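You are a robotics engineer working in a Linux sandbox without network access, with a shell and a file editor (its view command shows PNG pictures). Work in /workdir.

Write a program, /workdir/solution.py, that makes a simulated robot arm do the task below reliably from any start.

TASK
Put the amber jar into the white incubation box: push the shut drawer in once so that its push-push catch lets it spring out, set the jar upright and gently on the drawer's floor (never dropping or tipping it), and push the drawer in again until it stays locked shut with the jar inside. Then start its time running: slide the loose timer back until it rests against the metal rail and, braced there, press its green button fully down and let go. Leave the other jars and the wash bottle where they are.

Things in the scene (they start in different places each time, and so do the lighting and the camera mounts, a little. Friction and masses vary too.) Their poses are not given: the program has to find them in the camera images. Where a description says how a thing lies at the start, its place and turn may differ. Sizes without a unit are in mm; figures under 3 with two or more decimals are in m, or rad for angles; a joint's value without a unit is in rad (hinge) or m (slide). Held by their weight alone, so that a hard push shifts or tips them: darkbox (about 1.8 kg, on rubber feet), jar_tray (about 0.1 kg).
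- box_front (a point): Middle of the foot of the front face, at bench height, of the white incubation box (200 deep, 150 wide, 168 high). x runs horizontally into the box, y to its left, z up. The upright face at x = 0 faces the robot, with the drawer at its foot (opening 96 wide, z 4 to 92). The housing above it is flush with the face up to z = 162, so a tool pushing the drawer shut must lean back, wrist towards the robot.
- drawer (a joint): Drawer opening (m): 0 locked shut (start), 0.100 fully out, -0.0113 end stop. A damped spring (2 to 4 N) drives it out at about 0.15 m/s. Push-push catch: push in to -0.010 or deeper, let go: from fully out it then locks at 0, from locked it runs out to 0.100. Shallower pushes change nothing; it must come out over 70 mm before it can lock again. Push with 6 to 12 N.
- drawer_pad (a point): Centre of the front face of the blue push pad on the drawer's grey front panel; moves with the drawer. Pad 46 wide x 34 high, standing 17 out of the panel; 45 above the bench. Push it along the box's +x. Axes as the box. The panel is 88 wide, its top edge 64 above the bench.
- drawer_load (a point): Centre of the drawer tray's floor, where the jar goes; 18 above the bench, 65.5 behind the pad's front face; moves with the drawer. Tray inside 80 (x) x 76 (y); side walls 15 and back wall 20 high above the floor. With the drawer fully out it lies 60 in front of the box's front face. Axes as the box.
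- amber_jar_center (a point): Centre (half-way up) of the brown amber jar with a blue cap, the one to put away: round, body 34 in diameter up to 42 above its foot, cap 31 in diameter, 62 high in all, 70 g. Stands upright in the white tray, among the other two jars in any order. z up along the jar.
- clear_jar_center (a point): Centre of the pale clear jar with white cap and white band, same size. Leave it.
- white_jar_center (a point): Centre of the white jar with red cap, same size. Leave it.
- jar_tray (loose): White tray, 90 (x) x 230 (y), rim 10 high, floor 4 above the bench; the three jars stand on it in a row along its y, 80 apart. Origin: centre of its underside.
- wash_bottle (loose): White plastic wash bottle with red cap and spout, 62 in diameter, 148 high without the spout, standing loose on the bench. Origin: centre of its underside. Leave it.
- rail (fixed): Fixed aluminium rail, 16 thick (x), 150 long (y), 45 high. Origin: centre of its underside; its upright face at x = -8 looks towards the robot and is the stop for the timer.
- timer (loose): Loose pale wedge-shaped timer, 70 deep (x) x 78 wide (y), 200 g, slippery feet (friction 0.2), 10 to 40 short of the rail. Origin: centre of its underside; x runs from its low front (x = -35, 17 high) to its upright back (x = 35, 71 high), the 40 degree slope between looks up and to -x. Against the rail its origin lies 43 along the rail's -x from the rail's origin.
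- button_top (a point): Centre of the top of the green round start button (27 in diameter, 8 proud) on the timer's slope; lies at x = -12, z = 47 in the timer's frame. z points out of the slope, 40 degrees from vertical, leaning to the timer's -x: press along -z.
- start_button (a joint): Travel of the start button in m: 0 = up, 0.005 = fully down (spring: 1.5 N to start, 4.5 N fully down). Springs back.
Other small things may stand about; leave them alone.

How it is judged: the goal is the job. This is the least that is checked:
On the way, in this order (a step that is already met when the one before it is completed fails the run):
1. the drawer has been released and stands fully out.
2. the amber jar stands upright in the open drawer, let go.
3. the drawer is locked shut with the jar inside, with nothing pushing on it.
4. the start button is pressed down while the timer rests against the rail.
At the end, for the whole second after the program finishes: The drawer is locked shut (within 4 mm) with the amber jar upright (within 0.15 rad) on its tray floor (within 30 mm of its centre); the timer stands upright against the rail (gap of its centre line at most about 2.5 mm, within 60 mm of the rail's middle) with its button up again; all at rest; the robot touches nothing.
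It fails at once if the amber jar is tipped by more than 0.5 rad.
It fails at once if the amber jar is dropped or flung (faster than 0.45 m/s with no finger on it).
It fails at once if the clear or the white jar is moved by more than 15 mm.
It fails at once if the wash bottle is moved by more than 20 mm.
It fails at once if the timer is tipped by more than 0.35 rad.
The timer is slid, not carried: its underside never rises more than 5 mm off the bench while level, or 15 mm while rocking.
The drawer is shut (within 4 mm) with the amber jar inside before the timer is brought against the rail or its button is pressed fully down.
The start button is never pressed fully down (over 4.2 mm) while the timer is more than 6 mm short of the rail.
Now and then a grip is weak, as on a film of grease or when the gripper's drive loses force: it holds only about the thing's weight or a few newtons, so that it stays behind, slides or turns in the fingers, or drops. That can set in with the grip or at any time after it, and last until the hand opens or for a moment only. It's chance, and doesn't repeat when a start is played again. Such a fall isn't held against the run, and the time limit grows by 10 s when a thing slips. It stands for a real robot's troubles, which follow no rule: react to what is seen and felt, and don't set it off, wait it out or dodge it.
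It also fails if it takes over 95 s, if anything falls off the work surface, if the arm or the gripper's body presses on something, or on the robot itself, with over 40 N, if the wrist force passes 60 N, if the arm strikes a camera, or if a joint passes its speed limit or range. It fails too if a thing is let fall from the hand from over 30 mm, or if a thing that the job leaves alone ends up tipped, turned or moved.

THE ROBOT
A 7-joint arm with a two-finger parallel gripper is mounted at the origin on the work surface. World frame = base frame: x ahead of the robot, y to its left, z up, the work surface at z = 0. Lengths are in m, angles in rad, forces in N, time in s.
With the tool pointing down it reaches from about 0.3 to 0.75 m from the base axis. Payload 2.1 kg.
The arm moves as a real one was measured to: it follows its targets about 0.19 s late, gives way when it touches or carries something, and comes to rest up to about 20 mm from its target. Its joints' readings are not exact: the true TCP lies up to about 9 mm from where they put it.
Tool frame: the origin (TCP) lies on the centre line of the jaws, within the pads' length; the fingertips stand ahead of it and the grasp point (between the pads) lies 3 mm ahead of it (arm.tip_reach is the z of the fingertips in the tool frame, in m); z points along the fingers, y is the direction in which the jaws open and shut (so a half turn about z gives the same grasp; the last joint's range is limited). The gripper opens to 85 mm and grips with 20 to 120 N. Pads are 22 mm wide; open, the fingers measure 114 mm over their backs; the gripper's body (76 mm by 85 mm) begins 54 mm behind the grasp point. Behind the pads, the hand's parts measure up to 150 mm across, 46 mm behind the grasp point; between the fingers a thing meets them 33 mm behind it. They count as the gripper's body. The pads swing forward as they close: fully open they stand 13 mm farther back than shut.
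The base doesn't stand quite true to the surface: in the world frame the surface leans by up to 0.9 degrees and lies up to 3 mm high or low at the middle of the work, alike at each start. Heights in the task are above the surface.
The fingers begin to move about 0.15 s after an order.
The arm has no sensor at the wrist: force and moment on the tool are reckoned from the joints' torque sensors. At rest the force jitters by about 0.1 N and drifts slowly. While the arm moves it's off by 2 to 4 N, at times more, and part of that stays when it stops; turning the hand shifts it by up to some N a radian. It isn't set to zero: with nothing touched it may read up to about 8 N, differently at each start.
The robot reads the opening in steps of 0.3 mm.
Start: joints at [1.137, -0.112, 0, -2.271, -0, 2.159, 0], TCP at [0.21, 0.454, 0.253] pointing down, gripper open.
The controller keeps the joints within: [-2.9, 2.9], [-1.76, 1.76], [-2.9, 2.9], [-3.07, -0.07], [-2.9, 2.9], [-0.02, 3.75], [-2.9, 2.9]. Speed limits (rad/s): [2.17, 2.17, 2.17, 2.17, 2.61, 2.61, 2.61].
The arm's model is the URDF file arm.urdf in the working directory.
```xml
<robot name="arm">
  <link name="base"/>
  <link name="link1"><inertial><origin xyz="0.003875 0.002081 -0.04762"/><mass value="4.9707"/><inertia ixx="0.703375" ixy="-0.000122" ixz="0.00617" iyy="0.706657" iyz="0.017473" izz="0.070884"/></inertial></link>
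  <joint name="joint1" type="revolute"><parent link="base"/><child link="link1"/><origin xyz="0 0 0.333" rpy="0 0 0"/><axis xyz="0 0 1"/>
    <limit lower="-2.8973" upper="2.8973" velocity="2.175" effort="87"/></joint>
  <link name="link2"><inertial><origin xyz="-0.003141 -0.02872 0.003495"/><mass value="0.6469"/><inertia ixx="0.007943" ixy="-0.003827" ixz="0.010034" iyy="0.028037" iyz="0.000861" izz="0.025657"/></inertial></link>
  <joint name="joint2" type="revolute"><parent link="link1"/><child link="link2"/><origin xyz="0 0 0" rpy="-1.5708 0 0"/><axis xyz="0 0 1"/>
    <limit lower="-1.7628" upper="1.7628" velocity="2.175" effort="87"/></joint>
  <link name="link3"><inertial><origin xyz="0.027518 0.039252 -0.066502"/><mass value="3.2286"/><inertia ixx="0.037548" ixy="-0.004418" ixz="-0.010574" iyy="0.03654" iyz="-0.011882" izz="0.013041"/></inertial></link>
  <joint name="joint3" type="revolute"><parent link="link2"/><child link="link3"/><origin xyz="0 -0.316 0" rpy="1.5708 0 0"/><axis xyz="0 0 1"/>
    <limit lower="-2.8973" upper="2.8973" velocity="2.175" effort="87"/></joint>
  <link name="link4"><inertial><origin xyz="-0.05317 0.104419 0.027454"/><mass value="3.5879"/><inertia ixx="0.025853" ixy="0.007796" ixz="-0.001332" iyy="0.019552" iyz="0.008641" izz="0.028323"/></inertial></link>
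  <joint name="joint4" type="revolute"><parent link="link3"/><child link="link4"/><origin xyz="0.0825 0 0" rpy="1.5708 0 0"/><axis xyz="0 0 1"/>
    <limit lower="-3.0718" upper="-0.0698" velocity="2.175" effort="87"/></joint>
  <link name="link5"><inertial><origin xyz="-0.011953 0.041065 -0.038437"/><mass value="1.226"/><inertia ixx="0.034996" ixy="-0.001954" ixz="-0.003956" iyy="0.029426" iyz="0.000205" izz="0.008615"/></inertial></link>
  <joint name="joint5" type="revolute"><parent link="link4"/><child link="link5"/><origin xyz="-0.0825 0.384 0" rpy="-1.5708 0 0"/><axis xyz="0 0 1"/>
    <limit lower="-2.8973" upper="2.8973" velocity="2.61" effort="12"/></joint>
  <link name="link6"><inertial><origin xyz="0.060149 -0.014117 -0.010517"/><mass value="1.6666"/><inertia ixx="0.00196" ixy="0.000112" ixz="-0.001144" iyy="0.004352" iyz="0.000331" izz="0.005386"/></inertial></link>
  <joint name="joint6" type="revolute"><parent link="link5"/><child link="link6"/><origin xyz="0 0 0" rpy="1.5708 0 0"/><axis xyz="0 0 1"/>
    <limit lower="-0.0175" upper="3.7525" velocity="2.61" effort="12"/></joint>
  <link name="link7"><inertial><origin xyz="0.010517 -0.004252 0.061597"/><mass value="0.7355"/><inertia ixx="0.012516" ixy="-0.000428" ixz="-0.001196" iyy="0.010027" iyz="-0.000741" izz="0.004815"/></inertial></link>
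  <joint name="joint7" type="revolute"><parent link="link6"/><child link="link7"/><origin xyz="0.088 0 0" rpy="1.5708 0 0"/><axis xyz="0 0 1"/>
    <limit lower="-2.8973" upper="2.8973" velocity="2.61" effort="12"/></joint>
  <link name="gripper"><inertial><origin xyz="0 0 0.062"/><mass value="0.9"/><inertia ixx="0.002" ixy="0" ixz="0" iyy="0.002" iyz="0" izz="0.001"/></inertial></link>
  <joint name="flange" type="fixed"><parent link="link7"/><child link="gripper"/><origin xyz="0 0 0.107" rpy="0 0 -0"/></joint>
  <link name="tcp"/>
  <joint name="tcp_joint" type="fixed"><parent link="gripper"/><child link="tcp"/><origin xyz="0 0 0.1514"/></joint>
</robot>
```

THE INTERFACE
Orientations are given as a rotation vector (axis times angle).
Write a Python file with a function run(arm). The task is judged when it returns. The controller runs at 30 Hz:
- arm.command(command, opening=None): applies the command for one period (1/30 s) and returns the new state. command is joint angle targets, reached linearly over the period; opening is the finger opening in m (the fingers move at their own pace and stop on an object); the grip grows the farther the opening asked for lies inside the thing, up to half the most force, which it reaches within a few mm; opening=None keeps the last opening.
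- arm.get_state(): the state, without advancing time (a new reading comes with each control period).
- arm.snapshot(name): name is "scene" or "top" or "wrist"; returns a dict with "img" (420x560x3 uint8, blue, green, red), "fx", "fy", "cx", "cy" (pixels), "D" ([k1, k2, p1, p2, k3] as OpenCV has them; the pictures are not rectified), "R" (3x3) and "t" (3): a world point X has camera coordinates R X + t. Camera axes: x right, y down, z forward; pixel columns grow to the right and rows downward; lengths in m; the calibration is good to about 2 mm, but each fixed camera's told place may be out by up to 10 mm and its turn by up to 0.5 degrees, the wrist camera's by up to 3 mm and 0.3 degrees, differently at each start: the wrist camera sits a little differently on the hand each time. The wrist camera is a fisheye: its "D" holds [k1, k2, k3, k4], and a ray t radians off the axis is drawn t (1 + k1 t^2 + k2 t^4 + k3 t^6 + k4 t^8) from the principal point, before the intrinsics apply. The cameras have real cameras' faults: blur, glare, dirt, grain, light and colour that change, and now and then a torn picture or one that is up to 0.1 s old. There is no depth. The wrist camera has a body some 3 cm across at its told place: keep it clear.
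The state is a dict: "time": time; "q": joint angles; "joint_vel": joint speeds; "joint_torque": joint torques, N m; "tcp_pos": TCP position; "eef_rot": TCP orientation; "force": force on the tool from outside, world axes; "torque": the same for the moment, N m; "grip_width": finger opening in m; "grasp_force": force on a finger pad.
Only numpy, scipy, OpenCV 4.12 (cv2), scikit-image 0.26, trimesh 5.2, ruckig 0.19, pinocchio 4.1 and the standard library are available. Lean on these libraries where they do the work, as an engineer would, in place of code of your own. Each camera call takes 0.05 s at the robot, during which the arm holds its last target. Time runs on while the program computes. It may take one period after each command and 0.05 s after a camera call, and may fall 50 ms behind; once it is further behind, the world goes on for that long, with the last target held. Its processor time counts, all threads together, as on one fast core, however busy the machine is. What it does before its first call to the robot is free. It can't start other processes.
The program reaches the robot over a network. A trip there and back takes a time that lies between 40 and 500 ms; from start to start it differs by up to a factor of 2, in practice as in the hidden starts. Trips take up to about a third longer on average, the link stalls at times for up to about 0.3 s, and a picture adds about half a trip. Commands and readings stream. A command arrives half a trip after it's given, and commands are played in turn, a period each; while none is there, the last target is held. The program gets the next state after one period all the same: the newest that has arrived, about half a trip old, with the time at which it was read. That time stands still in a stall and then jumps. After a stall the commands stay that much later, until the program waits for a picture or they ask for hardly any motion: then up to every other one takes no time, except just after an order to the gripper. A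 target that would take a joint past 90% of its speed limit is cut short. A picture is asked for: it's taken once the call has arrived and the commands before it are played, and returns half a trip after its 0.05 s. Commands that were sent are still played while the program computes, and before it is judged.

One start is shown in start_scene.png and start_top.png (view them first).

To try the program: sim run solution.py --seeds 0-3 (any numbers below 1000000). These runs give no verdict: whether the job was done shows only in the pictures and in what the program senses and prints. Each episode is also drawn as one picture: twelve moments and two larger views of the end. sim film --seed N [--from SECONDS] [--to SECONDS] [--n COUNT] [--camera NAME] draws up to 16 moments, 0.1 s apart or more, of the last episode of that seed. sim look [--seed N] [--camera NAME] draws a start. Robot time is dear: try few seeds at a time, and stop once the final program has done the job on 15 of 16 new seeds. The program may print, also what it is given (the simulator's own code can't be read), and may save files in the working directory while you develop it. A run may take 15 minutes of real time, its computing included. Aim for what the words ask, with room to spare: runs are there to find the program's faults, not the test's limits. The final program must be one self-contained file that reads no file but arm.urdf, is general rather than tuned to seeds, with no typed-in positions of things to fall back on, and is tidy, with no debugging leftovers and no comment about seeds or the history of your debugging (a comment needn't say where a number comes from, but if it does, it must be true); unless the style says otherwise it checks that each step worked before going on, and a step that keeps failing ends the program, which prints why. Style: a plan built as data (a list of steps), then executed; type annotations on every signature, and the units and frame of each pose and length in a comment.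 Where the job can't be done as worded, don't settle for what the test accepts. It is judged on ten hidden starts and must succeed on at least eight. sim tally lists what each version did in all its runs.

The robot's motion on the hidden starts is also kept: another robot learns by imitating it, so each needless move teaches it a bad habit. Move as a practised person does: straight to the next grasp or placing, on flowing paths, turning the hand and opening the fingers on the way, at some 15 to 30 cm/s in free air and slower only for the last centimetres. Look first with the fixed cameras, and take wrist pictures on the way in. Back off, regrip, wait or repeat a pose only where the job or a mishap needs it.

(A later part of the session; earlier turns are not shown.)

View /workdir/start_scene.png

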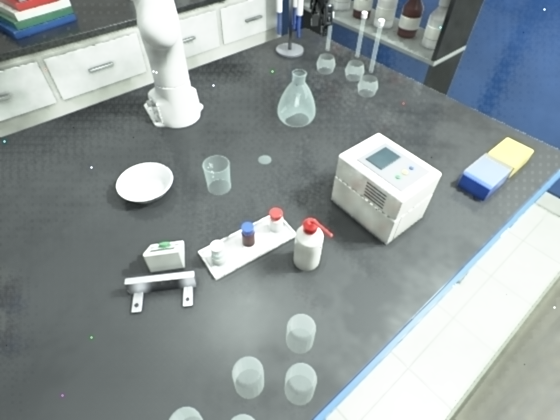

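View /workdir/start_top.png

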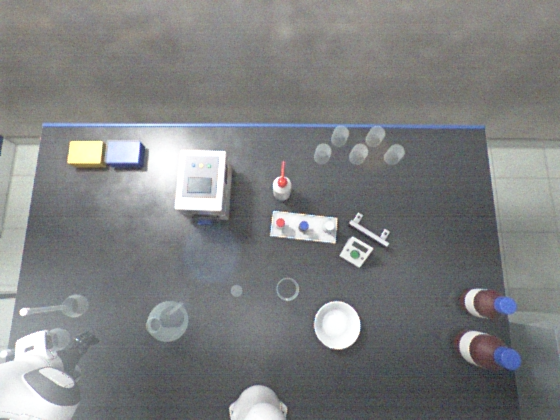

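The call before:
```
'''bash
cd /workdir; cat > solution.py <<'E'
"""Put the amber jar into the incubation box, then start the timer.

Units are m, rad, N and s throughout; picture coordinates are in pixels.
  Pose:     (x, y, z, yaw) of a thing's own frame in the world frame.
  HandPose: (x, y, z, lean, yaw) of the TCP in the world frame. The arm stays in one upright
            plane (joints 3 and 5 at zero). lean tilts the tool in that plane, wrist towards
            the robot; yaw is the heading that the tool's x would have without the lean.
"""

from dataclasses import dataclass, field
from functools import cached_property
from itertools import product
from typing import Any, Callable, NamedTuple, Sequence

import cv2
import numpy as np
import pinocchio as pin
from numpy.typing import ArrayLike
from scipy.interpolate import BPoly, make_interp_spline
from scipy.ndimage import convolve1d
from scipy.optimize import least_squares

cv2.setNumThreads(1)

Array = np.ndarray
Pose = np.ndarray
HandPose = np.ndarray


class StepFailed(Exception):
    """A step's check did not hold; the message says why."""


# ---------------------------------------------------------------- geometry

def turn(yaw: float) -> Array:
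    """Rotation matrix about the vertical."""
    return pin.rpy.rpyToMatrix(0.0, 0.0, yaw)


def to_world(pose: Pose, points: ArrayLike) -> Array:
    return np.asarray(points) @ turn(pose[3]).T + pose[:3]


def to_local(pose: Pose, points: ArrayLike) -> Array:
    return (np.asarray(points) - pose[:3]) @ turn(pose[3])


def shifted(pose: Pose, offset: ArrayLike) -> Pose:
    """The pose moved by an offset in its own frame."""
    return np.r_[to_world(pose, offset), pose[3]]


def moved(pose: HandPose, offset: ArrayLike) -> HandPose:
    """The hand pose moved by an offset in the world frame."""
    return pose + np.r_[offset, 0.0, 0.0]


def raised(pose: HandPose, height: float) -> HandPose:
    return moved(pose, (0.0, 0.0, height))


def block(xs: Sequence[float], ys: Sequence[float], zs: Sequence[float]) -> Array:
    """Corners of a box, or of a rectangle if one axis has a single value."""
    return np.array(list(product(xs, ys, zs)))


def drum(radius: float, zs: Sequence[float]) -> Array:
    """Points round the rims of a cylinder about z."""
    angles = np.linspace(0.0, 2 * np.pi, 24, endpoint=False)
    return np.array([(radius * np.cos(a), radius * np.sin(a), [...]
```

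View /workdir/looks/m.png

```text
0 0.55 [ 0.648  -0.1736] [ 0.772 -0.08 ] [-0.0688  0.0192] 0.031 -0.488 yaw -0.30 room 0.053 bend 0.12 0.021
1 0.52 [ 0.552 -0.15 ] [ 0.74  -0.088] [-0.0636 -0.0095] 0.078 -0.437 yaw -0.15 room 0.125 bend 0.00 0.021
2 0.53 [ 0.63   -0.0104] [ 0.736 -0.126] [-0.0564 -0.0014] -0.070 -0.593 yaw 0.75 room 0.017 bend 0.20 0.016
3 0.52 [ 0.574 -0.144] [ 0.724 -0.134] [-0.0631 -0.002 ] -0.085 -0.381 yaw 0.30 room 0.077 bend 0.00 0.019
4 0.52 [ 0.576  -0.0609] [ 0.74  -0.084] [-0.0655  0.0137] -0.022 -0.570 yaw 0.00 room 0.093 bend 0.00 0.021
5 0.52 [ 0.5   -0.084] [ 0.736 -0.082] [-0.0573 -0.0082] 0.039 -0.442 yaw 0.00 room 0.122 bend 0.00 0.021
6 0.52 [ 0.656  -0.0306] [ 0.752 -0.11 ] [-0.0645 -0.0158] -0.074 -0.422 yaw 0.00 room 0.047 bend 0.08 0.018
7 0.51 [ 0.594 -0.118] [ 0.74  -0.098] [-0.0647 -0.0026] 0.033 -0.688 yaw 0.00 room 0.075 bend 0.00 0.017
8 0.50 [ 0.546 -0.06 ] [ 0.724 -0.082] [-0.0733 -0.0054] 0.028 -0.703 yaw 0.00 room 0.106 bend 0.00 0.021
9 0.43 [ 0.544  -0.1859] [ 0.718 -0.076] [-0.0579  0.0072] 0.071 -0.405 yaw 0.00 room 0.133 bend 0.00 0.021
10 0.49 [ 0.59  -0.076] [ 0.732 -0.152] [-0.0696 -0.0087] -0.054 -0.509 yaw -0.15 room 0.065 bend 0.00 0.019
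11 0.48 [ 0.5643 -0.187 ] [ 0.704 -0.102] [-0.0715  0.0125] -0.054 -0.473 yaw 0.30 room 0.091 bend 0.08 0.021
12 0.41 [ 0.522 -0.106] [ 0.706 -0.048] [-0.0561  0.0038] -0.006 -0.708 yaw 0.00 room 0.120 bend 0.00 0.020
13 0.48 [0.5    0.0639] [ 0.728 -0.11 ] [-0.0548 -0.0176] 0.058 -0.425 yaw 0.00 room 0.097 bend 0.00 0.021
14 0.50 [ 0.616 -0.064] [ 0.74  -0.008] [-0.0773 -0.0123] -0.074 -0.441 yaw 0.00 room 0.063 bend 0.00 0.021
15 0.49 [ 0.556 -0.124] [ 0.694 -0.1  ] [-0.0599 -0.0064] -0.046 -0.426 yaw 0.00 room 0.067 bend 0.00 0.021
16 0.50 [ 0.634 -0.116] [ 0.744 -0.124] [-0.0688  0.0115] 0.028 -0.652 yaw -0.30 room 0.037 bend 0.04 0.017
17 0.49 [ 0.568  -0.1839] [ 0.696 -0.028] [-0.0681 -0.0128] 0.079 -0.415 yaw 0.00 room 0.106 bend 0.00 0.021
18 0.52 [ 0.564 -0.064] [ 0.694 -0.08 ] [-0.074 -0.008] -0.015 -0.374 yaw 0.00 room 0.058 bend 0.00 0.018
19 0.48 [ 0.596  -0.1679] [ 0.722 -0.082] [-0.0638 -0.0018] -0.024 -0.417 yaw 0.00 room 0.070 bend 0.00 0.015
20 0.37 [ 0.6079 -0.2388] [ 0.708 -0.144] [-0.0627 -0.0016] 0.052 -0.437 yaw -0.30 room 0.036 bend 0.04 0.021
21 0.36 [ 0.5724 -0.1684] [ 0.744 -0.096] [-0.0661  0.01  ] -0.010 -0.609 yaw 0.30 room 0.113 bend 0.00 0.017
22 0.36 [ 0.574  -0.1319] [ 0.7   -0.074] [-0.0671  0.0138] 0.039 -0.455 yaw 0.00 room 0.066 bend 0.00 0.021
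23 0.37 [ 0.6    -0.1658] [ 0.73  -0.072] [-0.0772  0.013 ] 0.029 -0.371 yaw 0.00 room 0.076 bend 0.04 0.018
1 jar0 [ 0.5633 -0.1687  0.0045  0.    ] [ 0.0113 -0.0187  0.0005  0.    ] 0.81 0.043s
1 jar1 [ 0.5633 -0.1688  0.0039 -0.    ] [ 0.0113 -0.0188 -0.0001 -0.    ] 0.83 0.041s
2 jar0 [ 0.6367 -0.017   0.0026  0.0001] [ 0.0067 -0.0066 -0.0014  0.0001] 0.67 0.047s
2 jar1 [ 0.6363 -0.0175  0.0032 -0.0001] [ 0.0063 -0.0071 -0.0008 -0.0001] 0.59 0.045s
3 jar0 [ 0.5836 -0.1468  0.0038 -0.    ] [ 0.0096 -0.0028 -0.0002 -0.    ] 0.66 0.058s
3 jar1 [ 0.5831 -0.1471  0.0044  0.0003] [ 0.0091 -0.0031  0.0004  0.0003] 0.67 0.059s
4 box0 [ 0.6878  0.1998  0.004  -0.1052] [ 0.0138  0.0038  0.004  -0.0052] 0.53 0.119s
4 box1 [ 0.6885  0.1993  0.0031 -0.1051] [ 0.0145  0.0033  0.0031 -0.0051] 0.53 0.111s
4 jar1 [ 0.5912 -0.0648  0.0007 -0.0001] [ 0.0152 -0.0039 -0.0033 -0.0001] 0.84 0.054s
4 tim0 [ 0.5469 -0.3785 -0.001  -0.5839] [ 0.0197 -0.009  -0.001   0.0087] 0.73 0.067s
4 tim1 [ 0.5441 -0.3769  0.0019 -0.578 ] [ 0.0169 -0.0074  0.0019  0.0146] 0.75 0.061s
4 tim2 [ 0.5441 -0.3768  0.0008 -0.5904] [ 0.017  -0.0073  0.0008  0.0023] 0.72 0.067s
5 box0 [ 0.6598  0.1609  0.0015 -0.0496] [0.0078 0.0089 0.0015 0.0004] 0.47 0.123s
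5 box1 [ 0.6605  0.1603  0.0004 -0.0456] [0.0085 0.0083 0.0004 0.0044] 0.49 0.124s
5 jar1 [ 0.5005 -0.0822  0.0012 -0.0005] [ 0.0005  0.0018 -0.0028 -0.0005] 0.83 0.058s
5 tim0 [ 0.4754 -0.295   0.0037 -0.3891] [ 0.0055 -0.0072  0.0038  0.0143] 0.78 0.068s
5 tim1 [ 0.4771 -0.296   0.0015 -0.3971] [ 0.0071 -0.0082  0.0015  0.0063] 0.79 0.067s
5 tim2 [ 0.4789 -0.2969 -0.0009 -0.4067] [ 0.009  -0.0091 -0.0008 -0.0033] 0.77 0.069s
6 box0 [0.655  0.213  0.0027 0.    ] [0.015  0.009  0.0027 0.    ] 0.49 0.085s
6 box1 [0.656  0.2128 0.0011 0.0011] [0.016  0.0088 0.0011 0.0011] 0.55 0.073s
6 jar1 [ 0.6561 -0.0287  0.005  -0.0001] [ 0.0002  0.0019  0.001  -0.0001] 0.68 0.046s
6 tim0 [ 0.5443 -0.34    0.0088 -0.4912] [ 0.0034 -0.0032  0.0087  0.0044] 0.66 0.049s
6 tim1 [ 0.5463 -0.3412  0.0062 -0.4967] [ 0.0054 -0.0044  0.0062 -0.001 ] 0.78 0.043s
6 tim2 [ 0.549  -0.3418  0.0039 -0.4919] [ 0.0081 -0.005   0.0039  0.0037] 0.59 0.052s
```

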